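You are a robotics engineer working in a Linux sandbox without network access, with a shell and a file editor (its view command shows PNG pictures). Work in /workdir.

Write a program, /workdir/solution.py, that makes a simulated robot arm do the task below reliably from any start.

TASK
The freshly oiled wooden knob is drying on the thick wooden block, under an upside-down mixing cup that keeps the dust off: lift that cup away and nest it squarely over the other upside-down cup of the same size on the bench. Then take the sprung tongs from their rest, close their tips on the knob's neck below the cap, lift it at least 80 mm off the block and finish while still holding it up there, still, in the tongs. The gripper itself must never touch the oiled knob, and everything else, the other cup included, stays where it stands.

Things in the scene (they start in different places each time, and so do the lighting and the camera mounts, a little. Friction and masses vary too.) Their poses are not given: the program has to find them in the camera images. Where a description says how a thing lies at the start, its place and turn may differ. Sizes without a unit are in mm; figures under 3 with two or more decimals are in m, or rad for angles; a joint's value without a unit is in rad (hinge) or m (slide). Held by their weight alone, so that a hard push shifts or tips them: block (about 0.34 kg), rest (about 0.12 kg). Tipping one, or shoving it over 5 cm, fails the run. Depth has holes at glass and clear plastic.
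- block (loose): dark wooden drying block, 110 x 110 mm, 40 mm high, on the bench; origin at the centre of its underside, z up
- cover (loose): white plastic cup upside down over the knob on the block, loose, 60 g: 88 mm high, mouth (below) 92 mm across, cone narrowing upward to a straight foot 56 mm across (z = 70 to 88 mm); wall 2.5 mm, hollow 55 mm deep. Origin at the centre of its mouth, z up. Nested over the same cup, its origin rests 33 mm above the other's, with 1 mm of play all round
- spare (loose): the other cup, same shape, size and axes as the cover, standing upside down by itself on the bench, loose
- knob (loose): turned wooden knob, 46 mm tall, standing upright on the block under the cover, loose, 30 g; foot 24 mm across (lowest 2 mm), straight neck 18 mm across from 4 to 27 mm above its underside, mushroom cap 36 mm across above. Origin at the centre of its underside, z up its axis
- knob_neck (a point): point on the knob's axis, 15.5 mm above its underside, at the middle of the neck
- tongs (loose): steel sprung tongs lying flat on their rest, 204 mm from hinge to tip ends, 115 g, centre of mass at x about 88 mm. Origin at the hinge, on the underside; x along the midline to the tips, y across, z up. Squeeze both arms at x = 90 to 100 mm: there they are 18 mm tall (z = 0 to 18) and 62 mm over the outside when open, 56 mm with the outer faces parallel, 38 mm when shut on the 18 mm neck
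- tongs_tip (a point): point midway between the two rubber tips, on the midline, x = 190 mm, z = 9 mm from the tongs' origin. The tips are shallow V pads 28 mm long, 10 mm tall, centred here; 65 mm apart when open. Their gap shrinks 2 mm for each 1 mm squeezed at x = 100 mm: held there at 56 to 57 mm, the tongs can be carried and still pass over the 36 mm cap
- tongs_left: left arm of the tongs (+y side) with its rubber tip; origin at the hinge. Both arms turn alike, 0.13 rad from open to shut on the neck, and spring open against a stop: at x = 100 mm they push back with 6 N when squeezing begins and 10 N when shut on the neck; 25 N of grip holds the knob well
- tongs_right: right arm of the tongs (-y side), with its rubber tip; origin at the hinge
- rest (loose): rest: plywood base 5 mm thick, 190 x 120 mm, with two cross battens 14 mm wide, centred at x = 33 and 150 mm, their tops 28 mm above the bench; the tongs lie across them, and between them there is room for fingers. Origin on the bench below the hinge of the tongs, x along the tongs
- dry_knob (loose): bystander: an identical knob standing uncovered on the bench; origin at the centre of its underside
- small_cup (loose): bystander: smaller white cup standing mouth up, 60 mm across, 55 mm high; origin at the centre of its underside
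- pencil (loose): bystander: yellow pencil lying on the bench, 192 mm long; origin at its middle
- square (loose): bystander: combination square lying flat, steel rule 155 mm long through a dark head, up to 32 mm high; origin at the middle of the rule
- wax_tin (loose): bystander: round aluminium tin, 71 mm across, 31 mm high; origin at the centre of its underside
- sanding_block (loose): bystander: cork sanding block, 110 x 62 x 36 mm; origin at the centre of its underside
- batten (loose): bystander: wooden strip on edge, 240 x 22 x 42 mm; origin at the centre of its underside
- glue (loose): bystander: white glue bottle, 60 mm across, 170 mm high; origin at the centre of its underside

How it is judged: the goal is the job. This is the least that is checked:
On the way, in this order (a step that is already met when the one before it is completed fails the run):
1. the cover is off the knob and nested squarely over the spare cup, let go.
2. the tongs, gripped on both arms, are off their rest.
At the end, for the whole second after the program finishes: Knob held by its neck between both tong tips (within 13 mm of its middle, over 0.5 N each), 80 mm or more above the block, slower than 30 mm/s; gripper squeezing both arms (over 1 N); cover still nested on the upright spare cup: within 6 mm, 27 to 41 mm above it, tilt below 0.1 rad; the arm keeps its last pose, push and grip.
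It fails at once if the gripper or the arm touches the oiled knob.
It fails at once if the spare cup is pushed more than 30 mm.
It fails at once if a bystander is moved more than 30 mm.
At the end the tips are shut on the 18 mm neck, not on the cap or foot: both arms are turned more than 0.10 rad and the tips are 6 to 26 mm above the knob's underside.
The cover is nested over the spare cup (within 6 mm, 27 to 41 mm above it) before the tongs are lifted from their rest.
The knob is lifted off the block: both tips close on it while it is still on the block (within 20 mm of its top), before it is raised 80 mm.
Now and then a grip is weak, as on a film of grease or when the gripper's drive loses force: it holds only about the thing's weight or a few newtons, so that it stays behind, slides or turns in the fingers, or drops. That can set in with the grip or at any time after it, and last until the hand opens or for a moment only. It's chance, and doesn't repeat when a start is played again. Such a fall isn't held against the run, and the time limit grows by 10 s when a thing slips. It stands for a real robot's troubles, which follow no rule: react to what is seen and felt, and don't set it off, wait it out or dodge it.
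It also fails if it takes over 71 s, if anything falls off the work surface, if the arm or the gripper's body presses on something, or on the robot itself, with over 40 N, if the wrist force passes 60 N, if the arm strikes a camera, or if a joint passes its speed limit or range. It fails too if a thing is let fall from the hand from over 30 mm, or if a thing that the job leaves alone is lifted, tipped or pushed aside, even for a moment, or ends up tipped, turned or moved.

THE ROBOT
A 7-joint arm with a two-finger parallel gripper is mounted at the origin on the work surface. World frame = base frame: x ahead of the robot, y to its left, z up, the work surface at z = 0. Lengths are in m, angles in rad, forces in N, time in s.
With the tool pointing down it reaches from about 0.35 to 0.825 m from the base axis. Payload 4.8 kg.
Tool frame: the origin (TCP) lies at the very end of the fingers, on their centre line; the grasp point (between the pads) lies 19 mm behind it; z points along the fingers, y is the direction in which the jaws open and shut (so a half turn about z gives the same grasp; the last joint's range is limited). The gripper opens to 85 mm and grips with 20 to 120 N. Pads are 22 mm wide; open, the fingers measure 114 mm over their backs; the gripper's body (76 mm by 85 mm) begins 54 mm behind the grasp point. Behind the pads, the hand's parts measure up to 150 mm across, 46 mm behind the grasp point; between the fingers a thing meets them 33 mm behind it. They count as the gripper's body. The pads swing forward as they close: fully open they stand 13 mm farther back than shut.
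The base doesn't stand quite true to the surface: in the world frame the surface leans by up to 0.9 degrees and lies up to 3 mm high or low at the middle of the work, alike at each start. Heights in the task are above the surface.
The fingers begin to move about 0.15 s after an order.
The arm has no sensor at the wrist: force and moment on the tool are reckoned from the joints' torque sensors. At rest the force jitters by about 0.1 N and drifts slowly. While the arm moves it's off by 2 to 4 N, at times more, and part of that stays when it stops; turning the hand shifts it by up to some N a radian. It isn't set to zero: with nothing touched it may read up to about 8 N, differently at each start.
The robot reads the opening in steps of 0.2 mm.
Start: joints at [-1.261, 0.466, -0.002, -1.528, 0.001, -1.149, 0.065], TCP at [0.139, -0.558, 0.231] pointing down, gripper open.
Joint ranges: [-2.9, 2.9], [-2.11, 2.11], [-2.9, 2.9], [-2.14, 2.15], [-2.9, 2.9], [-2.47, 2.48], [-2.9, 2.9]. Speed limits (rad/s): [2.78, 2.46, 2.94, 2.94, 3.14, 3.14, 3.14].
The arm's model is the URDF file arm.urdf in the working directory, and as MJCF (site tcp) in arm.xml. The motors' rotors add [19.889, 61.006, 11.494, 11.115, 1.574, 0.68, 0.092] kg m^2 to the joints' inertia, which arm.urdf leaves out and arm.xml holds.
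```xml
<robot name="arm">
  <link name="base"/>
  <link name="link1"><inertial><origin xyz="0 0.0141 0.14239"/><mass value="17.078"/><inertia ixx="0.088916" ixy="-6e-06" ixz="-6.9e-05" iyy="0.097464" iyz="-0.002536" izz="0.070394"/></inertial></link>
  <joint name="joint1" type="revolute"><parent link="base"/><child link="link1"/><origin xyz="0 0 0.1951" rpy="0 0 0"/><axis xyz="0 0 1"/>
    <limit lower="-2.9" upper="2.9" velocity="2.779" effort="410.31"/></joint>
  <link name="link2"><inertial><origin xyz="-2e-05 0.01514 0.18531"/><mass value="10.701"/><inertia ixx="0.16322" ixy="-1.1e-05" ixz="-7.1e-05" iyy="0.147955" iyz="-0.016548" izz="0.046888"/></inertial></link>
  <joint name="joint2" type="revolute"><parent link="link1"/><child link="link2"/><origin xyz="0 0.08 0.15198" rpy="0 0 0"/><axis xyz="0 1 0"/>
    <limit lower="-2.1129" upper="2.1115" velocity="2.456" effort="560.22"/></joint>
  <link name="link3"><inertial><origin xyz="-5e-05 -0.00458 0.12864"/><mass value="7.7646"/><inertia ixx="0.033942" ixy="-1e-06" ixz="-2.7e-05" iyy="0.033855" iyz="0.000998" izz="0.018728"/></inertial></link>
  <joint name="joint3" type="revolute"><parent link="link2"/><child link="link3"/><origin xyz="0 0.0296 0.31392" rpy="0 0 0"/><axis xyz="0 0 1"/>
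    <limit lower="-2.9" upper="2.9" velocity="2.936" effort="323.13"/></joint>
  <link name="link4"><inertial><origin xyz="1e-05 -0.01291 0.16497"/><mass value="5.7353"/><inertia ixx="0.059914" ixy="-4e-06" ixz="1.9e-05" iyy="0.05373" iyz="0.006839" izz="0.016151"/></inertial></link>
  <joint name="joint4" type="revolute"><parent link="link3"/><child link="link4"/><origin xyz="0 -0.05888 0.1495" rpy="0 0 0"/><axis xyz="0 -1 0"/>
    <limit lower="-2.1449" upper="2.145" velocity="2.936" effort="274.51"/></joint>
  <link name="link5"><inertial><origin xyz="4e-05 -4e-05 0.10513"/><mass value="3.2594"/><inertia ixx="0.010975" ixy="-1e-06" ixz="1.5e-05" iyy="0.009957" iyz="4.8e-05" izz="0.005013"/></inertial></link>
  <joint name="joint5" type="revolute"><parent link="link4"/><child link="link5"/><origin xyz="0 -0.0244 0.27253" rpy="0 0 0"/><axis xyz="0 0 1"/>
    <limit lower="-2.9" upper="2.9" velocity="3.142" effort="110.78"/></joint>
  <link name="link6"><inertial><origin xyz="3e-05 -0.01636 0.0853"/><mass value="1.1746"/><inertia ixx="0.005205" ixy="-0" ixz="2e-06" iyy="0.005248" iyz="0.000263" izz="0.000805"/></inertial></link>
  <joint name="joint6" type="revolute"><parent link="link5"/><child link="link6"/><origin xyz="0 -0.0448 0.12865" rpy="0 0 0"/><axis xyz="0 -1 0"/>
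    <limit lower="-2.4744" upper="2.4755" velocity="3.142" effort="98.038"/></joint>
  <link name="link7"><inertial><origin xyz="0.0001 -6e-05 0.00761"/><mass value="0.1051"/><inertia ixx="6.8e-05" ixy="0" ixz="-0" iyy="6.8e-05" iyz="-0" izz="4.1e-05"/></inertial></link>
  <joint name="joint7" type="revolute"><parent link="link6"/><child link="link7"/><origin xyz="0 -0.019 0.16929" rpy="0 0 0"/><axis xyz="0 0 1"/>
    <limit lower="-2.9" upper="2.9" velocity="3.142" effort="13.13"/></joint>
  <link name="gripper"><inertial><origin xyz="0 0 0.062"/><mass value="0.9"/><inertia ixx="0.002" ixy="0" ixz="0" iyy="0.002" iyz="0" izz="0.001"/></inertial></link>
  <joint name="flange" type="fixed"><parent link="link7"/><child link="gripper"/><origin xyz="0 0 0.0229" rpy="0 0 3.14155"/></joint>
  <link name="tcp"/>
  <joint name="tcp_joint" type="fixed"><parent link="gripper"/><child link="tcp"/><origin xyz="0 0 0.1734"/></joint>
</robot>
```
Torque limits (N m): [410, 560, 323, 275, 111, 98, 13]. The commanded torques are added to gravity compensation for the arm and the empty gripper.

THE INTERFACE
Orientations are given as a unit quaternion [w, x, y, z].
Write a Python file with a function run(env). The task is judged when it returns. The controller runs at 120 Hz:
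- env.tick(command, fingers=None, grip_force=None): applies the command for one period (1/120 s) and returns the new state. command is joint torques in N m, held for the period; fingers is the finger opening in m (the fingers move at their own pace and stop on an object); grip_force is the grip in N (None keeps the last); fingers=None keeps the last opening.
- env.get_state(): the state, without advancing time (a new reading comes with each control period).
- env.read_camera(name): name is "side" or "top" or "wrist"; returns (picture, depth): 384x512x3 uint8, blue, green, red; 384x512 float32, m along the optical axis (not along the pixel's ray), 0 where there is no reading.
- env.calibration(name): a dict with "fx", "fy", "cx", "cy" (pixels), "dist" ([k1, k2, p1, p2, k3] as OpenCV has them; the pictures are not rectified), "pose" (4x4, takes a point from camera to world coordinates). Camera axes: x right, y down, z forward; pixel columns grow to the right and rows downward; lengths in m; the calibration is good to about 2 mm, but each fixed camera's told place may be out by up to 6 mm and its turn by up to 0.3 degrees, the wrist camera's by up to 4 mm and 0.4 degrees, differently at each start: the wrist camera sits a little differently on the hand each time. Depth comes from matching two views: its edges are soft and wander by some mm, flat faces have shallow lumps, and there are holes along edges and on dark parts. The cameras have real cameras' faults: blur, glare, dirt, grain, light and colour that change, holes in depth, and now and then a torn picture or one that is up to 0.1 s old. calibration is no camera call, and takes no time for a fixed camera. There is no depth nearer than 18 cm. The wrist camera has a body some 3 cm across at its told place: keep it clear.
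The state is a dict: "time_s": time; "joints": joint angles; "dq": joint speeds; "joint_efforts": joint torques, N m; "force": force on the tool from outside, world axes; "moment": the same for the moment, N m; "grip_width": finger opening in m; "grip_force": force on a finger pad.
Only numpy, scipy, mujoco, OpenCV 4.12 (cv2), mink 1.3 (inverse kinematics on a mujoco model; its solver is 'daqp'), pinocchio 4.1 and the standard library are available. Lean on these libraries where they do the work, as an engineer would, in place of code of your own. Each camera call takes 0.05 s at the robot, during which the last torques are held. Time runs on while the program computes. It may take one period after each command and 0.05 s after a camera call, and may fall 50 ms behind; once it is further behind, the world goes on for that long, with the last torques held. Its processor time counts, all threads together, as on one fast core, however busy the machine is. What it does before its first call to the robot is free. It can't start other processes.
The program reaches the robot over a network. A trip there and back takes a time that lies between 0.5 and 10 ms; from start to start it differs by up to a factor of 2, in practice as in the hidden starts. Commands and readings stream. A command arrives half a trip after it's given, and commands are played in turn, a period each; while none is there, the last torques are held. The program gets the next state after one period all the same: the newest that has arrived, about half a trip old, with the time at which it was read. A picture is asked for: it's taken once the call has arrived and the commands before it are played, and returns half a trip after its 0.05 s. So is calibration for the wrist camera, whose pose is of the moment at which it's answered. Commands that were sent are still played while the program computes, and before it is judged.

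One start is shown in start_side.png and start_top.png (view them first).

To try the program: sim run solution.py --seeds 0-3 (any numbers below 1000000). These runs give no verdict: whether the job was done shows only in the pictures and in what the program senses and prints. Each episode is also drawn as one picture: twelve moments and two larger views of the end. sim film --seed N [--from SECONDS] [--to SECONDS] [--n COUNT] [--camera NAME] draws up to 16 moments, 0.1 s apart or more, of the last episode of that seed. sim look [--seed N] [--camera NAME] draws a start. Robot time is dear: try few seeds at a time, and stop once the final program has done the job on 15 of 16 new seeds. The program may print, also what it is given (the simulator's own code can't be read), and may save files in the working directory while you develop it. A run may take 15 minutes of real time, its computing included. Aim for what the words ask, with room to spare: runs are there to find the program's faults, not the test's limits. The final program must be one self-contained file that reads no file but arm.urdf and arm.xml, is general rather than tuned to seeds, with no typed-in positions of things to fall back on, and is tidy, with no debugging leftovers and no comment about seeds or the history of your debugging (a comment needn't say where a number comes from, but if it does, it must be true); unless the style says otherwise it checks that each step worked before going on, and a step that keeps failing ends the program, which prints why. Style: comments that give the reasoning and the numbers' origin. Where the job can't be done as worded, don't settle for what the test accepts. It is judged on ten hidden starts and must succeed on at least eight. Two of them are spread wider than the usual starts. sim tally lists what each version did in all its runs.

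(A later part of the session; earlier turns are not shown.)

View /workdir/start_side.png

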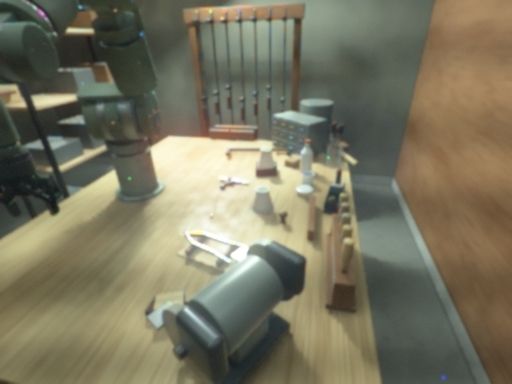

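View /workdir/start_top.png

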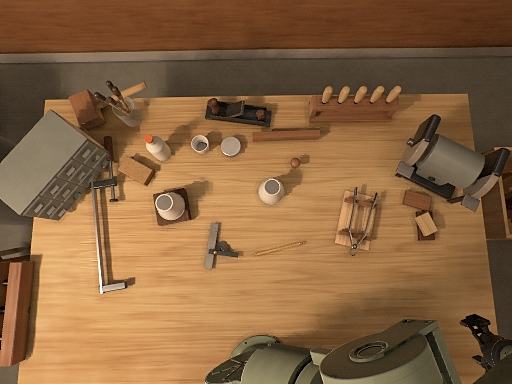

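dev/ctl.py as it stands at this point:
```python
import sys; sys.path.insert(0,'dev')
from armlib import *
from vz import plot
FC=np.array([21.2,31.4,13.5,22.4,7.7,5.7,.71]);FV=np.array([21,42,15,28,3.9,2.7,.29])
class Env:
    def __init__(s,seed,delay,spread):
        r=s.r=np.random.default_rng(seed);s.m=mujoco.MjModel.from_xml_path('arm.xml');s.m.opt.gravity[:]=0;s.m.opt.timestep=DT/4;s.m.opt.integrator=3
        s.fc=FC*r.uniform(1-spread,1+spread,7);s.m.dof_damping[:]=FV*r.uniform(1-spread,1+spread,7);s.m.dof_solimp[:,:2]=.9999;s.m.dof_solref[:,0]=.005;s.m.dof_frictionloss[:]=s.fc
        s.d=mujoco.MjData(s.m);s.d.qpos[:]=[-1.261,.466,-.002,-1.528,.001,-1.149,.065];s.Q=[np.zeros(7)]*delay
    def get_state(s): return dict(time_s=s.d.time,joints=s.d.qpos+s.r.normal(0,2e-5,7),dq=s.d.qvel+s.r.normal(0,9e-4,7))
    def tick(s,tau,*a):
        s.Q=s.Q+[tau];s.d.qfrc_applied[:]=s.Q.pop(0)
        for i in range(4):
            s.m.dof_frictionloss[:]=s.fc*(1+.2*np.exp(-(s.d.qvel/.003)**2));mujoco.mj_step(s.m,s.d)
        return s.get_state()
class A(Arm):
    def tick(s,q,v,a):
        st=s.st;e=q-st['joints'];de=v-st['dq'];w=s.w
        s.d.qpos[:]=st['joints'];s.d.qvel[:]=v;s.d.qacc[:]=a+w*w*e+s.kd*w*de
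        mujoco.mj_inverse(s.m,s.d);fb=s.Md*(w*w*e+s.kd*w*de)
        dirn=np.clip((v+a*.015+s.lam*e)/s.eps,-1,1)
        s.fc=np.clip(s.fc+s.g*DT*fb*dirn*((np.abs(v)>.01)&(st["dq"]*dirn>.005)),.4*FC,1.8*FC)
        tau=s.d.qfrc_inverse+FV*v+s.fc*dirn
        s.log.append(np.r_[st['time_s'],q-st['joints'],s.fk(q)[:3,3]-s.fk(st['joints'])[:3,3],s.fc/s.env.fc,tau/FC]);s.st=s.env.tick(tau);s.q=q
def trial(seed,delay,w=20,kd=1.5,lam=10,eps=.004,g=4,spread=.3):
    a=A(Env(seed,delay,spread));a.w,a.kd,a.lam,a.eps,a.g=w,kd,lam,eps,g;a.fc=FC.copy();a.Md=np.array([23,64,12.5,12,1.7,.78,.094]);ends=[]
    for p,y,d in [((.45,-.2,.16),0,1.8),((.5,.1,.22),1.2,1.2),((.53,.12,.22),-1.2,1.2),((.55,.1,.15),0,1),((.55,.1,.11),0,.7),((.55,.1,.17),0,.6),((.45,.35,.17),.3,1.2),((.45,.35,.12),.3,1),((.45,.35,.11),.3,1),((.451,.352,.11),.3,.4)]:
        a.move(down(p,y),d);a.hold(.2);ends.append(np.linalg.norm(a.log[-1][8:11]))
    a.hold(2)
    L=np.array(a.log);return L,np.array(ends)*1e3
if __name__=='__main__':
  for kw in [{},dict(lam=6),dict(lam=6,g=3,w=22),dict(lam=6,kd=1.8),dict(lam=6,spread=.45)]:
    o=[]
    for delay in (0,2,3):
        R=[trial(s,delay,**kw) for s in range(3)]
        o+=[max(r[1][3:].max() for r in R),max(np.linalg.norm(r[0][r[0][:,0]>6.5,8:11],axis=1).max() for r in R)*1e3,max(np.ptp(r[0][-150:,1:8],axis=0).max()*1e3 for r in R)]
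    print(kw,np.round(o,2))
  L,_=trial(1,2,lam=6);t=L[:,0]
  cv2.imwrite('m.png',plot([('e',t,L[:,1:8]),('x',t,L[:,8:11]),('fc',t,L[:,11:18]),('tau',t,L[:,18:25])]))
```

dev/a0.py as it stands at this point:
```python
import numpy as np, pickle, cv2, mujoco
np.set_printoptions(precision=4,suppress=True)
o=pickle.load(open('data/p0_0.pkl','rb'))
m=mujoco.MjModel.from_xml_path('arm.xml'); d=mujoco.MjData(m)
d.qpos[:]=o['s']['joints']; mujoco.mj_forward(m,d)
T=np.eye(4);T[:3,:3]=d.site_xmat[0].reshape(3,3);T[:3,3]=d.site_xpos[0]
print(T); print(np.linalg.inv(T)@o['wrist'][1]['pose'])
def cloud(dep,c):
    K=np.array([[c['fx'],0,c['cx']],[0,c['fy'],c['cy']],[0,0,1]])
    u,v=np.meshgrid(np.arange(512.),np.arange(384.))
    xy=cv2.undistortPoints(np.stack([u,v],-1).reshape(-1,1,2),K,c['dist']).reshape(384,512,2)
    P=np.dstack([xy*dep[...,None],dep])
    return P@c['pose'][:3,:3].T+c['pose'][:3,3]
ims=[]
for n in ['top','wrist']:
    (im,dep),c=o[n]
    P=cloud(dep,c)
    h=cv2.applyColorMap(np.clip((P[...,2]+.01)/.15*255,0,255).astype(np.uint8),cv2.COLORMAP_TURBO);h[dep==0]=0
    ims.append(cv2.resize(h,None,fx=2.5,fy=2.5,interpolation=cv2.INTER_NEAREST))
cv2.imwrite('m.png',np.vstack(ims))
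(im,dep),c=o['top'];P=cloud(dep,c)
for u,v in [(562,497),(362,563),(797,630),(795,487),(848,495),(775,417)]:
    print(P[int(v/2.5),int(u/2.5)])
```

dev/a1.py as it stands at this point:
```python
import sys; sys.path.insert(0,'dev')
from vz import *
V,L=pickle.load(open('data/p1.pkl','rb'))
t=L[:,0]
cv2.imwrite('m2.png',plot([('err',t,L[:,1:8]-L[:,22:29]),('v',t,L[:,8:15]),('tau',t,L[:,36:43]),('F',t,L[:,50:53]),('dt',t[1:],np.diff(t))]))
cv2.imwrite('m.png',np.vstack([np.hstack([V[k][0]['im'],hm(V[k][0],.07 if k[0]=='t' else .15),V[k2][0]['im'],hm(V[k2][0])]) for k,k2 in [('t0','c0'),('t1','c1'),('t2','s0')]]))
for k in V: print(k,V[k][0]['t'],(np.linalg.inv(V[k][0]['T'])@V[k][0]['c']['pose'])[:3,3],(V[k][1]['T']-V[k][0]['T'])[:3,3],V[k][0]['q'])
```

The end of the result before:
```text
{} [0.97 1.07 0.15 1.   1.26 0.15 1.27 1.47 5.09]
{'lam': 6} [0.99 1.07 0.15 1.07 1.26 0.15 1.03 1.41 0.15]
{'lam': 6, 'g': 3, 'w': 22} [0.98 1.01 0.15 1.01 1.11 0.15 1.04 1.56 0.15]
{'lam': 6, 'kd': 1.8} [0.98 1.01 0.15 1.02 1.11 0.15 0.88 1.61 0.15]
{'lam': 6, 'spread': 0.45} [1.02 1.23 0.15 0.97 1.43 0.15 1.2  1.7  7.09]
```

```bash
cd /workdir; python - <<'E'
s=open('dev/ctl.py').read()
s=s.replace("tau=s.d.qfrc_inverse+FV*v+s.fc*dirn","stuck=(np.abs(st['dq'])<.004)&(np.abs(e)>s.db)\n        s.I=np.where(stuck,np.minimum(s.I+s.rate*DT,.8),s.I*.6)\n        tau=s.d.qfrc_inverse+FV*v+s.fc*(dirn+s.I*np.sign(e))")
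s=s.replace("spread=.3):","spread=.3,rate=3,db=4e-4):").replace("a.fc=FC.copy();","a.fc=FC.copy();a.rate=rate;a.db=db;").replace("lam=10,eps","lam=6,eps").replace("w=20,kd=1.5","w=20,kd=1.7").replace("g=4,","g=3,")
import re
s=re.sub(r"for kw in \[.*","for kw in [{},dict(rate=6),dict(db=2.5e-4),dict(spread=.45)]:",s)
open('dev/ctl.py','w').write(s)
E
python dev/ctl.py
```

```text
{} [0.33 0.49 0.15 0.38 0.79 1.18 1.07 1.4  5.54]
{'rate': 6} [0.32 0.41 0.15 0.43 0.87 0.15 1.01 1.69 5.8 ]
{'db': 0.00025} [0.27 0.39 0.15 0.52 1.88 1.31 0.93 1.52 5.49]
{'spread': 0.45} [0.34 0.52 0.15 0.51 0.77 1.81 1.23 1.83 8.1 ]
```

```bash
cd /workdir; cat > dev/a4.py <<'E'
exec(open('dev/a3.py').read().split('ims=[]')[0])
v=V['t2'][0];P=cloud(v['dep'],v['c']);Q=P[v['dep']>0];x,sd=plane(Q);Q[:,2]-=(Q[:,:2]-[.5,0])@x[:2]+x[2]
K=Q[(np.linalg.norm(Q[:,:2]-[.66,-.177],axis=1)<.035)&(Q[:,2]>.028)]*1e3
f=lambda p:(np.sqrt(((K[:,0]-p[0])**2+(K[:,1]-p[1])**2)/p[2]**2+(K[:,2]-p[3])**2/p[4]**2)-1)*14
r=lsq(f,[*K[:,:2].mean(0),18,36,10],loss='cauchy',f_scale=.5);print(r.x,np.median(abs(r.fun)))
R=np.linalg.norm(K[:,:2]-r.x[:2],axis=1)
for a in range(0,20,2): print(a,np.percentile(K[(R>=a)&(R<a+2),2],[25,50,75]))
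for n in ['t1','t2','t0']:
    v=V[n][0];P=cloud(v['dep'],v['c']);Q=P[v['dep']>0];x,sd=plane(Q);h=(Q[:,2]-(Q[:,:2]-[.5,0])@x[:2]-x[2])*1e3
    a=-.21;R=np.array([[np.cos(a),np.sin(a)],[-np.sin(a),np.cos(a)]]);U=(Q[:,:2]-[.376,-.198])@R.T*1e3+[6.5,2.3]
    k=(h>36)&(abs(U[:,1])<60)&(U[:,0]>-20)&(U[:,0]<220);U=U[k];h=h[k];print(n,U[:,0].max())
    for g in [-5,10,20,30,40,45,50,55,70,100,130,135,140,150,160,165,170,175,180,187,195]:
        s=abs(U[:,0]-g)<2;t=np.percentile(h[s],80);s&=h>t-2;l=U[s&(U[:,1]>0),1];r=U[s&(U[:,1]<0),1]
        print(g,np.round([t,(l.mean()-r.mean())/2,(l.mean()+r.mean())/2,(l.max()-r.min())/2,(l.min()-r.max())/2],1))
E
python dev/a4.py
```

```text
[     662.0663     -178.0758     7815.0331 -3759614.9386  3759662.4739] 2.9522549973570733e-06
0 [45.4021 46.1681 46.471 ]
2 [45.5902 45.9219 46.277 ]
4 [45.3917 45.9977 46.5361]
6 [44.8266 45.4513 45.9576]
8 [44.3719 44.8132 45.256 ]
10 [43.4297 43.9589 44.4834]
12 [42.4006 42.8532 43.6081]
14 [39.8691 40.8348 41.8124]
16 [35.9461 37.4422 38.6699]
18 [33.7776 35.0897 36.5235]
t1 199.97002213342654
-5 [46.9  3.2  0.1  6.   0.5]
10 [45.6  7.7 -0.6 11.2  1. ]
20 [46.4 14.  -0.1 16.5 11.6]
30 [46.1 18.4 -0.5 21.  15.8]
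40 [45.7 23.4  0.  26.  21.3]
45 [45.8 25.5 -0.4 28.1 23.2]
50 [45.8 27.2 -0.5 29.4 25.3]
55 [45.8 27.6 -0.2 29.4 26. ]
70 [45.4 27.6  0.2 29.1 26.4]
100 [45.1 28.5 -0.2 30.1 27.1]
130 [44.2 29.1 -0.  30.7 27.8]
135 [43.7 29.5  0.5 31.3 28.2]
140 [41.8 30.2  0.2 32.1 28.5]
150 [41.2 32.2  0.2 34.3 30.3]
160 [40.7 34.3  0.2 36.6 32.7]
165 [41.1 35.1  0.3 37.  33.5]
170 [41.  35.9  0.2 38.  33.9]
175 [39.9 34.5  0.1 38.8 29.7]
180 [39.6 35.3  0.7 39.1 31.5]
187 [39.3 37.   0.4 39.7 34.2]
195 [39.2 36.5  0.4 40.8 32.7]
t2 201.4525701058566
-5 [47.2  2.2 -0.7  4.7  0.7]
10 [46.1  5.7 -1.  11.1  0.3]
20 [46.6 13.5 -1.5 15.4 11.9]
30 [46.6 18.4 -1.5 20.8 16.5]
40 [46.2 22.9 -1.6 24.9 20.7]
45 [46.1 25.3 -1.1 27.5 23.3]
50 [45.9 27.3 -1.3 28.7 25.5]
55 [45.5 27.3 -1.3 28.8 26.1]
70 [45.  28.  -1.3 29.1 26.9]
100 [44.6 29.2 -0.9 30.6 28.3]
130 [43.9 29.7 -0.6 31.1 28.7]
135 [44.  30.  -0.9 31.  28.7]
140 [42.3 30.8 -0.4 32.2 29.3]
150 [41.2 32.3 -1.  33.9 30.8]
160 [41.4 34.4 -1.4 35.8 33. ]
165 [40.9 35.1 -0.7 36.7 33.8]
170 [40.9 35.7 -0.8 37.  34.2]
175 [39.9 35.5 -0.5 37.6 31.5]
180 [39.1 35.2 -0.2 38.9 32. ]
187 [39.3 36.7 -0.6 39.2 34.2]
195 [39.1 36.6 -0.7 39.4 33.8]
t0 198.77586727326377
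-5 [47.4  2.4 -0.1  5.5  0.5]
10 [46.1  8.  -0.5 10.7  1.2]
20 [46.1 13.6  0.4 15.3 11.8]
30 [46.  18.2 -0.5 20.9 15.8]
40 [45.8 23.7 -0.1 25.4 22.6]
45 [45.8 25.8  0.2 27.5 24.1]
50 [45.3 27.2 -0.2 29.1 25.7]
55 [45.5 27.6  0.1 29.  26.1]
70 [45.5 27.8 -0.  29.  26.4]
/workdir/dev/a4.py:14: RuntimeWarning: Mean of empty slice.
  print(g,np.round([t,(l.mean()-r.mean())/2,(l.mean()+r.mean())/2,(l.max()-r.min())/2,(l.min()-r.max())/2],1))
numpy/_core/_methods.py:144: RuntimeWarning: invalid value encountered in scalar divide
  ret = ret.dtype.type(ret / rcount)
Traceback (most recent call last):
  File "/workdir/dev/a4.py", line 14, in <module>
    print(g,np.round([t,(l.mean()-r.mean())/2,(l.mean()+r.mean())/2,(l.max()-r.min())/2,(l.min()-r.max())/2],1))
                                                                             ~~~~~^^
ValueError: zero-size array to reduction operation minimum which has no identity
```

```bash
cd /workdir; cat > solution.py <<'E'
"""Nest the cover over the spare cup, then lift the oiled knob with the tongs."""
import cv2
import mink
import mujoco
import numpy as np
from scipy import ndimage
from scipy.interpolate import CubicSpline
from scipy.optimize import least_squares
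from scipy.spatial.distance import cdist
from scipy.spatial.transform import Rotation

cv2.setNumThreads(1)
MM = 1e-3
DT = 1 / 120

CUP_HEIGHT, NEST_RISE, BLOCK_HEIGHT = 88 * MM, 33 * MM, 40 * MM
CUP_PROFILE = np.array([(46, 0), (28, 70), (28, 88), (0, 88)]) * MM
KNOB_HEIGHT, NECK_HEIGHT = 46 * MM, 15.5 * MM
KNOB_PROFILE = np.array([(12, 0), (9, 4), (9, 27), (17, 29), (18, 34), (17.3, 37), (15.5, 40),
                         (13, 42.5), (9, 44.6), (5, 45.7), (0, 46)]) * MM
TONGS_LINE = np.array([(0, 3.5), (48, 27.2), (136, 29.6), (170, 36), (199, 37)]) * MM
TONGS_TOP = np.array([(134, 18), (138, 15.5), (171, 15.5), (175, 14)]) * MM
TONGS_GRIP_X = 92 * MM
OPEN, CARRY_WIDTH, SHUT_WIDTH = 85 * MM, 56 * MM, 39 * MM
REACH = (0.37, 0.80)


class Failure(Exception):
    """A step cannot be done; the message says why."""


# ---------------------------------------------------------------- geometry

def pose(xyz, yaw=0.0, pitch=0.0):
    T = np.eye(4)
    T[:3, :3] = Rotation.from_euler('ZY', [yaw, pitch]).as_matrix()
    T[:3, 3] = xyz
    return T


def pose_of(xyz, rotvec):
    T = np.eye(4)
    T[:3, :3] = Rotation.from_rotvec(rotvec).as_matrix()
    T[:3, 3] = xyz
    return T


DOWN = np.diag([1.0, -1.0, -1.0, 1.0])
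inv = np.linalg.inv


def apply(T, points):
    return points @ T[:3, :3].T + T[:3, 3]


def raised(T, dz):
    return pose((0, 0, dz)) @ T


def at_height(T, z):
    return raised(T, z - T[2, 3])


def bearing(xy):
    return np.arctan2(xy[1], xy[0])


def wrap(angle):
    return (angle + np.pi) % (2 * np.pi) - np.pi


def tilt(T):
    return np.arccos(np.clip(T[2, 2], -1, 1))


def lean_to(axis):
    """Rotation vector of the shortest turn from +z to `axis`."""
    side = np.array([-axis[1], axis[0], 0.0])
    size = np.linalg.norm(side)
    return side * np.arctan2(size, axis[2]) / max(size, 1e-12)


def split_hand(T):
    lean = lean_to(-T[:3, 2])
    x = Rotation.from_rotvec(-lean).apply(T[:3, 0])
    ahead = bearing(T[:2, 3])
    return np.r_[T[:3, 3], lean, ahead + wrap(bearing(x) - ahead)]


def hand_path(start, goal, count):
    steps = np.linspace(split_hand(start), split_hand(goal), count)
    return [pose_of(s[:3], s[3:6]) @ pose((0, 0, 0), s[6]) @ DOWN for s in steps]


def line_offset(points, line):
    """Signed distance of 2D points from a polyline, positive to its right."""
    a, ab = line[:-1], np.diff(line, axis=0)
    ap = points[:, None] - a
    along = np.clip((ap * ab).sum(2) / (ab * ab).sum(1), 0, 1)
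    gap = np.linalg.norm(ap - along[..., None] * ab, axis=2)
    side = np.sign(ap[..., 0] * ab[:, 1] - ap[..., 1] * ab[:, 0])
    nearest = np.arange(len(points)), gap.argmin(1)
    return gap[nearest] * side[nearest]


def thin(points, count):
    return points[::len(points) // count + 1]


def near(points, xy, radius):
    return points[((points[:, :2] - xy[:2]) ** 2).sum(1) < radius ** 2]


def pad_setback(width):
    link, lever = 57.5 * MM, -5.5 * MM
    return np.sqrt(link ** 2 - lever ** 2) - np.sqrt(link ** 2 - (lever + width / 2) ** 2)


# ---------------------------------------------------------------- the arm

class Arm:
    COULOMB = np.array([21.2, 31.4, 13.5, 22.4, 7.7, 5.7, 0.71])
    VISCOUS = np.array([21.0, 42.0, 15.0, 28.0, 3.9, 2.7, 0.29])
    SPEED_LIMIT = np.array([2.78, 2.46, 2.94, 2.94, 3.14, 3.14, 3.14])
    TORQUE_LIMIT = np.array([410, 560, 323, 275, 111, 98, 13])
    KP, KD = 400.0, 34.0

    def __init__(self, env):
        self.model = mujoco.MjModel.from_xml_path('arm.xml')
        self.model.opt.gravity[:] = 0
        self.model.opt.disableflags |= mujoco.mjtDisableBit.mjDSBL_LIMIT
        self.data = mujoco.MjData(self.model)
        self.config = mink.Configuration(self.model)
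        self.tool_task = mink.FrameTask('tcp', 'site', 1.0, 0.5)
        self.elbow_task = mink.PostureTask(self.model, cost=[0, 0, 0.02, 0, 0, 0, 0])
        self.elbow_task.set_target(np.zeros(7))
        self.limits = [mink.ConfigurationLimit(self.model, min_distance_from_limits=0.04)]
        self.env = env
        self.state = env.get_state()
        self.target = self.state['joints'].copy()
        self.coulomb = self.COULOMB.copy()
        self.breakaway = np.zeros(7)
        self.fingers, self.grip = OPEN, 30.0
        self.forces = [self.state['force']]
        self.bench = np.eye(4)

    @property
    def time(self):
        return self.state['time_s']

    @property
    def width(self):
        return self.state['grip_width']

    def tcp_in_world(self, joints):
        self.data.qpos[:] = joints
        mujoco.mj_kinematics(self.model, self.data)
        T = np.eye(4)
        T[:3, :3], T[:3, 3] = self.data.site_xmat[0].reshape(3, 3), self.data.site_xpos[0]
        return T

    def hand(self):
        return inv(self.bench) @ self.tcp_in_world(self.target)

    def solve(self, T, seed):
        self.config.update(seed)
        self.tool_task.set_target(mink.SE3.from_matrix(self.bench @ T))
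        for _ in range(20):
            step = mink.solve_ik(self.config, [self.tool_task, self.elbow_task], 1.0, 'daqp', 1e-7,
                                 limits=self.limits)
            self.config.integrate_inplace(step, 1.0)
            if np.abs(step).max() < 2e-3:
                break
        if np.linalg.norm(self.tool_task.compute_error(self.config)) > 2e-3:
            return None
        return self.config.q.copy()

    def tick(self, q, v=np.zeros(7), a=np.zeros(7)):
        joints, speeds = self.state['joints'], self.state['dq']
        error = q - joints
        feedback = self.KP * error + self.KD * (v - speeds)
        self.data.qpos[:], self.data.qvel[:], self.data.qacc[:] = joints, v, a + feedback
        mujoco.mj_inverse(self.model, self.data)
        way = np.clip((v + 0.015 * a + 6 * error) / 0.004, -1, 1)
        sliding = (np.abs(v) > 0.01) & (speeds * way > 0.005)
        self.coulomb += 3 * DT * self.model.dof_armature * feedback * way * sliding
        self.coulomb = np.clip(self.coulomb, 0.4 * self.COULOMB, 1.8 * self.COULOMB)
        stuck = (np.abs(speeds) < 0.004) & (np.abs(error) > 4e-4)
        self.breakaway = np.where(stuck, np.minimum(self.breakaway + 3 * DT, 0.8), 0.6 * self.breakaway)
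        torque = (self.data.qfrc_inverse + self.VISCOUS * v
                  + self.coulomb * (way + self.breakaway * np.sign(error)))
        torque = np.clip(torque, -0.7 * self.TORQUE_LIMIT, 0.7 * self.TORQUE_LIMIT)
        self.state = self.env.tick(torque, self.fingers, self.grip)
        self.forces = self.forces[-35:] + [self.state['force']]
        self.target = q

    def hold(self, seconds):
        for _ in range(round(seconds / DT)):
            self.tick(self.target)

    def relax(self):
        for _ in range(2):
            self.state = self.env.tick(np.zeros(7), self.fingers, self.grip)

    def move(self, goal, speed=0.7, accel=2.0, stop=None, brake=0.15):
        start = self.hand()
        distance = np.linalg.norm(goal[:3, 3] - start[:3, 3])
        turn = np.linalg.norm((split_hand(goal) - split_hand(start))[3:])
        path = [self.target]
        for T in hand_path(start, goal, 4 + int(distance / 0.08 + turn / 0.7))[1:]:
            path.append(self.solve(T, path[-1]))
            if path[-1] is None:
                raise Failure(f'the arm cannot reach {T[:3, 3].round(3)}')
        knots = np.linspace(0, 1, len(path))
        spline = CubicSpline(knots, path)
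        sweep = np.abs(spline(knots, 1))
        duration = max(0.3, 1.875 * distance / speed, np.sqrt(5.77 * distance / accel),
                       1.875 * (sweep / (0.78 * self.SPEED_LIMIT)).max(),
                       np.sqrt(5.77 * sweep.max() / (4 * accel)))
        self.hold(2 * DT)
        phase, rate, stopped, last = 0.0, 1.0, False, self.time
        while phase < 1 and rate > 0:
            stopped = stopped or bool(stop and stop())
            step, last = min(self.time - last, 3 * DT), self.time
            if stopped:
                rate = max(0.0, rate - DT / brake)
            x = phase = min(1.0, phase + rate * step / duration)
            s = x ** 3 * (10 - 15 * x + 6 * x * x)
            slope = 30 * x * x * (1 - x) ** 2 / duration
            ds = slope * rate
            dds = 60 * x * (1 - x) * (1 - 2 * x) * (rate / duration) ** 2 - stopped * slope / brake
            self.tick(spline(s), spline(s, 1) * ds, spline(s, 2) * ds * ds + spline(s, 1) * dds)
        return not stopped

    def push_felt(self):
        return np.mean(self.forces[-3:], 0)[2] - np.mean(self.forces[:12], 0)[2]

    def set_fingers(self, width, grip=None):
        self.fingers, self.grip = width, grip or self.grip
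        self.hold(0.25)
        for _ in range(30):
            before = self.width
            self.hold(0.08)
            if abs(self.width - before) < 0.3 * MM:
                break


# ---------------------------------------------------------------- perception

class Camera:
    def __init__(self, env, name):
        self.env, self.name = env, name
        told = env.calibration(name)
        self.pose, self.dist = told['pose'], told['dist']
        self.matrix = np.array([[told['fx'], 0, told['cx']], [0, told['fy'], told['cy']], [0, 0, 1]])
        pixels = np.mgrid[:384, :512][::-1].reshape(2, -1).T.astype(np.float32)
        rays = cv2.undistortPoints(pixels[:, None], self.matrix, self.dist)[:, 0]
        self.rays = np.c_[rays, np.ones(len(rays))]

    def read(self, count=1):
        shots = [self.env.read_camera(self.name) for _ in range(count)]
        depths = np.sort([depth.ravel() for _, depth in shots], axis=0)
        seen = (depths > 0).sum(0)
        depth = depths[count - 1 - seen // 2, np.arange(len(seen))]
        return shots[-1][0], self.rays[seen > 0] * depth[seen > 0, None]


def fit_bench(points):
    points = thin(points, 6000)
    terms = np.c_[points[:, :2], np.ones(len(points))]
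    plane = np.zeros(3)
    for band in (25, 12, 6, 3):
        on = np.abs(points[:, 2] - terms @ plane) < band * MM
        if on.sum() < 300:
            raise Failure('the bench is not in view')
        plane = np.linalg.lstsq(terms[on], points[on, 2], rcond=None)[0]
    return pose_of((0, 0, plane[2]), lean_to(np.r_[-plane[:2], 1])), points[on]


class HeightMap:
    def __init__(self, points, centre, half_size, cell):
        self.cell, self.corner = cell, np.asarray(centre[:2]) - half_size
        shape = (2 * np.ones(2) * half_size / cell).astype(int)
        index = np.rint((points[:, :2] - self.corner) / cell).astype(int)
        inside = ((index >= 0) & (index < shape)).all(1)
        z = np.full(shape, -1.0)
        np.maximum.at(z, tuple(index[inside].T), points[inside, 2])
        self.seen = z > -0.02
        self.z = np.where(self.seen, z, 0).astype(np.float32)
        self.xy = self.corner + cell * np.moveaxis(np.indices(shape), 0, -1)

    def ring_share(self, flags, inner, outer):
        n = int(outer / self.cell) + 1
        r = np.hypot(*np.mgrid[-n:n + 1, -n:n + 1]) * self.cell
        ring = ((r >= inner) & (r <= outer)).astype(np.float32)
        count = cv2.filter2D(self.seen.astype(np.float32), -1, ring)
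        return cv2.filter2D((flags & self.seen).astype(np.float32), -1, ring) / np.maximum(count, 0.5 * ring.sum())

    def best(self, score):
        radius = np.linalg.norm(self.xy, axis=2)
        score = np.where((radius > 0.28) & (radius < 0.88), score, -1)
        peak = np.unravel_index(score.argmax(), score.shape)
        return score[peak], self.xy[peak]

    def find_cup(self, top):
        score = (self.ring_share(np.abs(self.z - top) < 10 * MM, 0, 24 * MM)
                 - self.ring_share(self.z > top + 15 * MM, 0, 50 * MM) * 3
                 - self.ring_share(self.z > top - 30 * MM, 44 * MM, 60 * MM) * 2)
        return self.best(ndimage.gaussian_filter(score, 1))

    def find_tongs(self, on_rest):
        size = int(24 * MM / self.cell) | 1
        filled = np.where(self.seen, self.z, ndimage.median_filter(self.z, 3))
        ridge = cv2.morphologyEx(filled, cv2.MORPH_TOPHAT, np.ones((size, size), np.uint8))
        ridge = np.clip(ridge / (20 * MM if on_rest else 12 * MM), 0, 1)
        if on_rest:
            ridge *= cv2.dilate(filled, np.ones((3, 3), np.uint8)) < 65 * MM
        lines = [TONGS_LINE, TONGS_LINE * (1, -1)]
        if on_rest:
            lines += [np.array([(x, -55), (x, 55)]) * MM for x in (33, 150)]
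        n = int(0.125 / self.cell)
        found = []
        for yaw in np.arange(-np.pi, np.pi, np.pi / 30):
            turn = pose((0, 0, 0), yaw)[:2, :2]
            drawn = [np.rint(16 * (n + (line - (0.1, 0)) @ turn.T / self.cell))[:, ::-1].astype(np.int32)
                     for line in lines]
            stroke = cv2.polylines(np.zeros((2 * n + 1,) * 2, np.float32), drawn, False, 1.0, shift=4)
            stroke /= stroke.sum()
            kernel = (cv2.GaussianBlur(stroke, (0, 0), 2.5 * MM / self.cell)
                      - cv2.GaussianBlur(stroke, (0, 0), 10 * MM / self.cell))
            score, middle = self.best(cv2.filter2D(ridge, -1, kernel, borderType=cv2.BORDER_CONSTANT))
            found.append((score, pose(np.r_[middle - turn @ (0.1, 0), 0], yaw)))
        return max(found, key=lambda f: f[0])


def turned_offset(points, T, profile):
    local = apply(inv(T), points)
    return line_offset(np.c_[np.hypot(local[:, 0], local[:, 1]), local[:, 2]], profile)


def fit_turned(points, guess, profile, bands=(14, 6, 3), free_axis=False):
    T = guess
    points = near(points, apply(T, np.array([0, 0, profile[-1, 1] / 2])), 0.075)
    for band in bands:
        local = apply(inv(T), points)
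        chosen = points[local[:, 2] > (band + 2) * MM] if not free_axis else points
        chosen = thin(chosen, 3000)
        chosen = thin(chosen[np.abs(turned_offset(chosen, T, profile)) < band * MM], 900)
        if len(chosen) < 60:
            return None

        def moved(p):
            return T @ pose_of(p[:3], np.r_[p[3:] * 20, 0] if free_axis else np.zeros(3))
        fit = least_squares(lambda p: turned_offset(chosen, moved(p), profile), np.zeros(5 if free_axis else 3),
                            loss='cauchy', f_scale=band * MM / 4, x_scale=MM, max_nfev=8, ftol=1e-4)
        T = moved(fit.x)
    return T if np.median(np.abs(fit.fun)) < 0.9 * MM else None


def fit_upright(points, xy, base, profile):
    top = base + profile[-1, 1]
    for radius in (50 * MM, 40 * MM):
        crown = near(points, xy, radius)
        crown = crown[np.abs(crown[:, 2] - top) < 9 * MM]
        if len(crown) < 80:
            return None
        xy = crown[:, :2].mean(0)
    z = np.percentile(crown[:, 2], 70) - profile[-1, 1]
    return fit_turned(points, pose(np.r_[xy, z]), profile, bands=(6, 3))


def tongs_offsets(points, T):
    x, y, z = apply(inv(T), points).T
    return line_offset(np.c_[x, np.abs(y)], TONGS_LINE), z - np.interp(x, *TONGS_TOP.T)


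def fit_tongs(points, guess):
    points = near(points, apply(guess, np.array([0.1, 0, 0])), 0.125)
    points = points[points[:, 2] > 9 * MM]
    close = points[np.abs(tongs_offsets(points, guess)[0]) < 7 * MM]
    local = apply(inv(guess), close)
    crest = []
    for x in np.arange(10, 200, 15) * MM:
        for side in (1, -1):
            part = local[(np.abs(local[:, 0] - x) < 7.5 * MM) & (local[:, 1] * side > 0)]
            if len(part) > 5:
                crest.append((x, np.median(part[:, 1]), np.percentile(part[:, 2], 85) - np.interp(x, *TONGS_TOP.T)))
    if len(crest) < 14:
        return None
    crest = np.array(crest)
    plane = least_squares(lambda p: crest[:, :2] @ p[:2] + p[2] - crest[:, 2], [0, 0, np.median(crest[:, 2])],
                          loss='soft_l1', f_scale=MM).x
    T = guess @ pose_of((0, 0, plane[2]), lean_to(np.r_[-plane[:2], 1]))
    for across, up in ((12, 5), (6, 3), (4, 2)):
        aside, above = tongs_offsets(points, T)
        chosen = thin(points[(np.abs(aside) < across * MM) & (np.abs(above) < up * MM)], 700)
        if len(chosen) < 150:
            return None

        def moved(p):
            return T @ pose_of(p[:3], p[3:] * 10)
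        fit = least_squares(lambda p: np.concatenate(tongs_offsets(chosen, moved(p))), np.zeros(6),
                            loss='soft_l1', f_scale=2 * MM, x_scale=MM, max_nfev=10, ftol=1e-4)
        T = moved(fit.x)
    local = apply(inv(T), chosen)
    stretches = np.unique((local[:, 0] // 0.02).clip(0, 9) + 10 * (local[:, 1] > 0))
    return T if len(stretches) >= 16 else None


def calibrate(views, mount, bench):
    def unpack(p):
        return mount @ pose_of(p[:3], p[3:6]), bench @ pose_of((0, 0, p[6]), (p[7], p[8], 0))

    def residuals(p):
        new_mount, new_bench = unpack(p)
        out, tops = [p[:3] / (4 * MM), p[3:6] / 0.007], {}
        for tcp, floor, name, top in views:
            camera = inv(new_bench) @ tcp @ new_mount
            out.append(apply(camera, floor)[:, 2] / (0.3 * MM * np.sqrt(len(floor) / 4)))
            tops.setdefault(name, []).append(apply(camera, top))
        out += [(seen - np.mean(seen, 0)).ravel() / (0.3 * MM) for seen in tops.values()]
        return np.concatenate(out)
    fit = least_squares(residuals, np.zeros(9), x_scale=MM)
    print('  mount correction', (fit.x * 1e3).round(2), 'cost', round(fit.cost, 2))
    return unpack(fit.x)


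# ---------------------------------------------------------------- keeping clear

def hand_balls(width):
    w = width / 2 / MM
    side = [(0, w + 7, -14, 13), (0, w + 10, -38, 16), (0, w + 12, -66, 22), (0, 20, -80, 30)]
    middle = [(0, 0, -125, 55), (84, 17, -140, 30), (84, -30, -140, 30), (0, 0, -230, 70)]
    return np.array(side + [(x, -y, z, r) for x, y, z, r in side] + middle) * MM


CUP_BALLS = np.array([(r * np.cos(a), r * np.sin(a), 10, 10)
                      for r, n in ((37, 12), (16, 5)) for a in np.arange(n) * 2 * np.pi / n]) * MM
TONGS_BALLS = np.array([(x, side * np.interp(x, (0, 48, 200), (0, 24, 30)), 9, 9)
                        for x in range(-25, 201, 20) for side in (1, -1)]) * MM


def carried(balls, in_hand, width):
    return np.r_[hand_balls(width), np.c_[apply(in_hand, balls[:, :3]), balls[:, 3]]]


def clearance(columns, balls, T):
    centres = apply(T, balls[:, :3])
    columns = near(columns, T[:2, 3], 0.22)
    if not len(columns):
        return 1.0
    over = np.maximum(centres[:, 2:] - columns[:, 2], 0)
    return (np.sqrt(cdist(centres[:, :2], columns[:, :2], 'sqeuclidean') + over ** 2).min(1) - balls[:, 3]).min()


def without(columns, xy, radius):
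    return columns[np.linalg.norm(columns[:, :2] - xy[:2], axis=1) > radius]


def pillar(xy, radius, top):
    angles = np.arange(16) * np.pi / 8
    return np.array([(xy[0] + r * np.cos(a), xy[1] + r * np.sin(a), top)
                     for r in (radius / 2, radius) for a in angles])


def in_reach(T):
    return REACH[0] < np.hypot(*T[:2, 3]) < REACH[1] and abs(split_hand(T)[6] - bearing(T[:2, 3])) < 2.5


# ---------------------------------------------------------------- the job

class Job:
    def __init__(self, env):
        self.arm = Arm(env)
        self.top, self.wrist = Camera(env, 'top'), Camera(env, 'wrist')
        self.mount = inv(self.arm.tcp_in_world(self.arm.state['joints'])) @ self.wrist.pose

    def say(self, text):
        print(f'{self.arm.time:5.1f} s  {text}')

    def look(self):
        self.arm.hold(0.18)
        self.arm.relax()
        self.picture, points = self.wrist.read()
        self.camera = inv(self.arm.bench) @ self.arm.tcp_in_world(self.arm.state['joints']) @ self.mount
        return apply(self.camera, points)

    def viewpoint(self, spot, yaw, pitch=0.0, depth=0.225):
        T = pose((0, 0, 0), yaw, pitch) @ DOWN
        T[:3, 3] = spot - apply(T @ self.mount, np.array([0, -0.22 * depth, depth]))
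        radius = np.hypot(*T[:2, 3])
        T[:2, 3] *= np.clip(radius, *REACH) / radius
        return T

    def travel(self, goal, balls=hand_balls(OPEN), margin=18 * MM, **motion):
        start = self.arm.hand()

        def clear(a, b):
            count = 2 + int(np.linalg.norm(a[:3, 3] - b[:3, 3]) / 0.025 + abs(split_hand(a)[6] - split_hand(b)[6]) / 0.4)
            return all(clearance(self.columns, balls, T) > margin for T in hand_path(a, b, count))
        for z in min(start[2, 3], goal[2, 3]) + np.arange(0, 0.25, 0.012):
            a, b = (at_height(T, max(z, T[2, 3])) for T in (start, goal))
            if clear(a, b):
                break
        else:
            raise Failure('no clear way across the bench')
        legs = [a] * int(z > start[2, 3]) + [b] + [goal] * int(z > goal[2, 3])
        return all(self.arm.move(T, **motion) for T in legs)

    def survey(self):
        points = apply(self.top.pose, self.top.read(3)[1])
        self.arm.bench, _ = fit_bench(points)
        points = apply(inv(self.arm.bench), points)
        side = np.cross(self.arm.hand()[:3, 3], (0, 0, 1))
        points = points[(points[:, 2] < 0.12) | (np.abs(points @ side) > 0.2 * np.linalg.norm(side))]
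        heights = HeightMap(points, (0.53, 0), np.array([0.42, 0.72]), 4 * MM)
        found = {'cover': heights.find_cup(BLOCK_HEIGHT + CUP_HEIGHT), 'spare cup': heights.find_cup(CUP_HEIGHT),
                 'tongs': heights.find_tongs(on_rest=True)}
        self.say('survey ' + ', '.join(f'{name} {score:.2f}' for name, (score, _) in found.items()))
        self.cover = pose(np.r_[found['cover'][1], BLOCK_HEIGHT])
        self.spare = pose(np.r_[found['spare cup'][1], 0])
        self.tongs = found['tongs'][1]
        z = cv2.dilate(cv2.medianBlur(heights.z, 3), np.ones((3, 3), np.uint8))[::2, ::2]
        self.columns = np.c_[heights.xy[::2, ::2][z > 15 * MM], z[z > 15 * MM]]

    def cup_grasp(self, cup, yaw):
        return cup @ pose((0, 0, 72 * MM - pad_setback(56 * MM)), yaw) @ DOWN

    def choose_cup_yaw(self, cup, prefer):
        columns = without(self.columns, cup[:2, 3], 62 * MM)
        yaws = prefer + np.linspace(-1.6, 1.6, 17)
        grasps = [self.cup_grasp(cup, yaw) for yaw in yaws]
        merit = [min(clearance(columns, hand_balls(OPEN), T), 35 * MM) - 4 * MM * abs(yaw - prefer)
                 for yaw, T in zip(yaws, grasps)]
        return yaws[np.argmax(merit)]

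    def measure_cups(self):
        self.cover_yaw = self.choose_cup_yaw(self.cover, bearing(self.cover[:2, 3]))
        ahead = bearing(self.spare[:2, 3])
        plan = [('spare', ahead - 1.2, 0), ('spare', ahead + 1.2, 0),
                ('cover', bearing(self.cover[:2, 3]), 0.4), ('cover', self.cover_yaw, 0)]
        views, coarse = [], self.cover[:2, 3]
        for name, yaw, pitch in plan:
            cup = getattr(self, name)
            self.travel(self.viewpoint(cup[:3, 3] + (0, 0, CUP_HEIGHT), yaw, pitch))
            points = self.look()
            level, floor = fit_bench(points)
            cup = fit_upright(apply(inv(level), points), cup[:2, 3], cup[2, 3], CUP_PROFILE)
            if cup is None:
                raise Failure(f'the {name} cup is not where the top camera shows it')
            back = inv(self.camera)
            floor = apply(inv(level), thin(floor, 60)) * (1, 1, 0)
            views.append((self.arm.bench @ self.camera @ inv(self.mount), apply(back @ level, floor), name,
                          apply(back @ level @ cup, np.array([0, 0, CUP_HEIGHT]))))
        self.mount, self.arm.bench = calibrate(views, self.mount, self.arm.bench)
        for name in ('spare', 'cover'):
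            tops = [apply(inv(self.arm.bench) @ tcp @ self.mount, top) for tcp, _, n, top in views if n == name]
            print('  ', name, (np.array(tops) * 1e3).round(2).tolist())
            setattr(self, name, pose(np.mean(tops, 0) - (0, 0, CUP_HEIGHT)))
        self.block = self.cover[:3, 3].copy()
        shift = self.block[:2] - coarse
        self.columns[:, :2] += shift
        self.tongs[:2, 3] += shift

    def lower(self, goal, **motion):
        return self.arm.move(goal, stop=lambda: self.arm.push_felt() > 8, brake=0.04, **motion)

    def nest_cover(self):
        arm = self.arm
        grasp = self.cup_grasp(self.cover, self.cover_yaw)
        arm.move(raised(grasp, 0.035))
        if not self.lower(grasp, speed=0.12):
            raise Failure('bumped cover')
        arm.set_fingers(0, 30)
        self.say(f'cover gripped {arm.width:.4f} {arm.state["grip_force"]:.1f}')
        self.look()
        in_hand = inv(grasp) @ self.cover
        top = near(self.columns, self.block, 62 * MM)
        top[:, 2] = np.minimum(top[:, 2], BLOCK_HEIGHT)
        self.columns = np.r_[without(self.columns, self.block, 62 * MM), top,
                             pillar(self.block, 25 * MM, BLOCK_HEIGHT + KNOB_HEIGHT)]
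        seat = self.cup_grasp(raised(self.spare, NEST_RISE),
                              self.choose_cup_yaw(raised(self.spare, NEST_RISE), self.cover_yaw))
        arm.move(raised(grasp, 0.075), accel=1.2)
        self.travel(raised(seat, 0.082), carried(CUP_BALLS, in_hand, 56 * MM), accel=1.2)
        self.look()
        self.say(f'over spare {arm.width:.4f} {arm.state["grip_force"]:.1f}')
        self.lower(raised(seat, 0.018), speed=0.15)
        arm.move(raised(seat, -0.004), speed=0.03, stop=lambda: arm.push_felt() > 4, brake=0.02)
        self.say(f'seated at {(arm.hand()[2, 3] - seat[2, 3]) * 1e3:.1f}')
        arm.set_fingers(OPEN)
        arm.move(raised(seat, 0.04))
        arm.move(self.viewpoint(self.spare[:3, 3] + (0, 0, CUP_HEIGHT + NEST_RISE), split_hand(seat)[6]))
        cup = fit_upright(self.look(), self.spare[:2, 3], NEST_RISE, CUP_PROFILE)
        self.say(f'nested {None if cup is None else ((cup - self.spare)[:3, 3] * 1e3).round(1)}')
        if cup is None:
            raise Failure('not nested')
        self.columns = np.r_[self.columns, pillar(self.spare[:2, 3], 32 * MM, CUP_HEIGHT + NEST_RISE),
                             pillar(self.spare[:2, 3], 46 * MM, 60 * MM)]

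    def lift_knob(self):
        arm = self.arm
        self.travel(self.viewpoint(self.block + (0, 0, KNOB_HEIGHT), bearing(self.block), depth=0.21))
        knob = fit_upright(self.look(), self.block[:2], BLOCK_HEIGHT, KNOB_PROFILE)
        if knob is None:
            raise Failure('no knob')
        self.say(f'knob {((knob[:3, 3] - self.block) * 1e3).round(1)}')
        middle = apply(self.tongs, np.array([0.1, 0, 0.045]))
        self.travel(self.viewpoint(middle, bearing(self.tongs[:2, 0]), depth=0.235))
        points = self.look()
        score, guess = HeightMap(points, middle, 0.16, 2.5 * MM).find_tongs(on_rest=False)
        tongs = fit_tongs(points, guess)
        if tongs is None:
            raise Failure('no tongs')
        self.say(f'tongs {score:.2f} {tongs[:3, 3].round(4)} {Rotation.from_matrix(tongs[:3, :3]).as_euler("ZYX").round(3)}')
        grasp = tongs @ pose((TONGS_GRIP_X, 0, -5 * MM - pad_setback(CARRY_WIDTH))) @ DOWN
        in_hand = inv(grasp) @ tongs
        arm.move(raised(grasp, 0.04))
        if not self.lower(grasp, speed=0.12):
            raise Failure('bumped tongs')
        arm.set_fingers(CARRY_WIDTH, 40)
        self.say(f'tongs gripped {arm.width:.4f} {arm.state["grip_force"]:.1f}')
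        self.look()
        arm.move(raised(grasp, 0.06), accel=1.0)
        self.look()
        balls = carried(TONGS_BALLS, in_hand, CARRY_WIDTH)
        tip = np.array([187 * MM, 0, 9 * MM - 1.5 * MM])
        neck = knob[:3, 3] + (0, 0, NECK_HEIGHT)
        columns = without(self.columns, self.block, 95 * MM)
        yaws = bearing(neck) + np.linspace(-2, 2, 41)
        pinches = [pose(neck, yaw) @ pose(-tip) @ inv(in_hand) for yaw in yaws]
        merit = [min(clearance(columns, balls, T), 30 * MM) - 4 * MM * abs(yaw - bearing(neck)) - (not in_reach(T))
                 for yaw, T in zip(yaws, pinches)]
        pinch = pinches[np.argmax(merit)]
        self.say(f'pinch yaw {yaws[np.argmax(merit)]:.2f} merit {max(merit):.3f}')
        self.travel(raised(pinch, 0.065), balls, accel=1.0)
        self.look()
        if not self.lower(pinch, speed=0.1):
            raise Failure('bumped knob')
        self.look()
        arm.set_fingers(0, 40)
        self.say(f'knob gripped {arm.width:.4f} {arm.state["grip_force"]:.1f}')
        self.look()
        arm.move(raised(pinch, 0.105), accel=0.6)
        self.look()
        self.say(f'lifted {arm.width:.4f} {arm.state["grip_force"]:.1f}')
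        arm.hold(0.2)

    def run(self):
        self.survey()
        self.measure_cups()
        self.nest_cover()
        self.lift_knob()


def run(env):
    job = Job(env)
    try:
        job.run()
    except Failure as failure:
        job.say(f'stopped: {failure}')
        job.arm.hold(0.2)
E
cat > dev/rec.py <<'E'

_run = run
class _Rec:
    def __init__(s, env): s.env=env; s.states=[]; s.shots=[]; s.cal={}; s.last=None
    def tick(s, c, f=None, g=None):
        st=s.last=s.env.tick(c,f,g); s.states.append((st,c,f,g,_job[0].arm.target)); return st
    def get_state(s): s.last=s.env.get_state(); return s.last
    def calibration(s,n): c=s.cal[n]=s.env.calibration(n); return c
    def read_camera(s,n):
        r=s.env.read_camera(n); j=_job[0]; s.shots.append((n,r,s.last,j.mount,j.arm.bench)); return r
_job=[]
_init=Job.__init__
def _i(self,env): _job.append(self); _init(self,env)
Job.__init__=_i
def run(env):
    import pickle
    r=_Rec(env)
    try: _run(r)
    finally:
        name='data/r%06d.pkl'%(abs(r.cal['top']['pose'][0,3]*1e8)%1e6); print('log',name)
        pickle.dump((r.states,r.shots,r.cal,{k:v for k,v in vars(_job[0]).items() if isinstance(v,np.ndarray)}),open(name,'wb'))
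E
cat > dev/go.sh <<'E'
cd /workdir; cat solution.py dev/rec.py > dev/recorded.py; sim run dev/recorded.py --seeds $1
E
cat > dev/t1.py <<'E'
import sys,time,pickle; sys.path.insert(0,'.')
from solution import *
np.set_printoptions(precision=4,suppress=True,linewidth=200)
o=pickle.load(open('data/p0_0.pkl','rb'));V,L=pickle.load(open('data/p1.pkl','rb'))
class E:
    def get_state(s): return o['s']
    def calibration(s,n): return o[n][1]
    def read_camera(s,n): s.i=getattr(s,'i',0)+1; return o['top2'][s.i%3] if n=='top' else s.v
e=E();t=time.process_time();j=Job(e);print(time.process_time()-t);j.survey();print(time.process_time()-t,j.cover[:3,3],j.spare[:3,3],j.tongs,len(j.columns))
def pts(n):
    v=V[n][0];e.v=v['im'],v['dep'];P=apply(inv(j.arm.bench)@v['c']['pose'],j.wrist.read()[1]);return P
for n in ['t0','t1','t2']:
    t=time.process_time();P=pts(n);s,g=HeightMap(P,(.47,-.215),.16,2.5e-3).find_tongs(False);t1=time.process_time();T=fit_tongs(P,g)
    print(n,s,g[:2,3],T[:3,3],Rotation.from_matrix(T[:3,:3]).as_euler('ZYX'),t1-t,time.process_time()-t1)
for n in ['c0','c1','c2']:
    t=time.process_time();print(fit_upright(pts(n),j.cover[:2,3],.04,CUP_PROFILE)[:3,3],time.process_time()-t)
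print(fit_upright(pts('t2'),np.array([.66,-.177]),0,KNOB_PROFILE)[:3,3])
E
python dev/t1.py
```

```text
0.13113462699999978
  0.0 s  survey cover 0.95, spare cup 0.97, tongs 0.30
1.2871396499999999 [0.546 0.108 0.04 ] [0.466 0.364 0.   ] [[ 0.9781  0.2079  0.      0.3762]
 [-0.2079  0.9781 -0.     -0.1992]
 [-0.      0.      1.      0.    ]
 [ 0.      0.      0.      1.    ]] 3708
t0 0.3708189 [ 0.3672 -0.1992] [ 0.3682 -0.1985  0.0284] [-0.2034  0.0209  0.0108] 0.6710365070000002 0.13079420899999938
t1 0.40202174 [ 0.3672 -0.1992] [ 0.3684 -0.1987  0.0285] [-0.2056  0.021   0.0082] 0.6691867109999992 0.14361815300000025
t2 0.37501118 [ 0.3722 -0.2017] [ 0.3685 -0.1997  0.0292] [-0.2054  0.0277  0.0045] 0.65019472 0.09652885300000058
[0.535  0.1068 0.0397] 0.2265875890000002
[0.5365 0.1044 0.0398] 0.23722429599999995
[0.5375 0.1084 0.0397] 0.22591805799999953
[ 0.6618 -0.1777 -0.0006]
```

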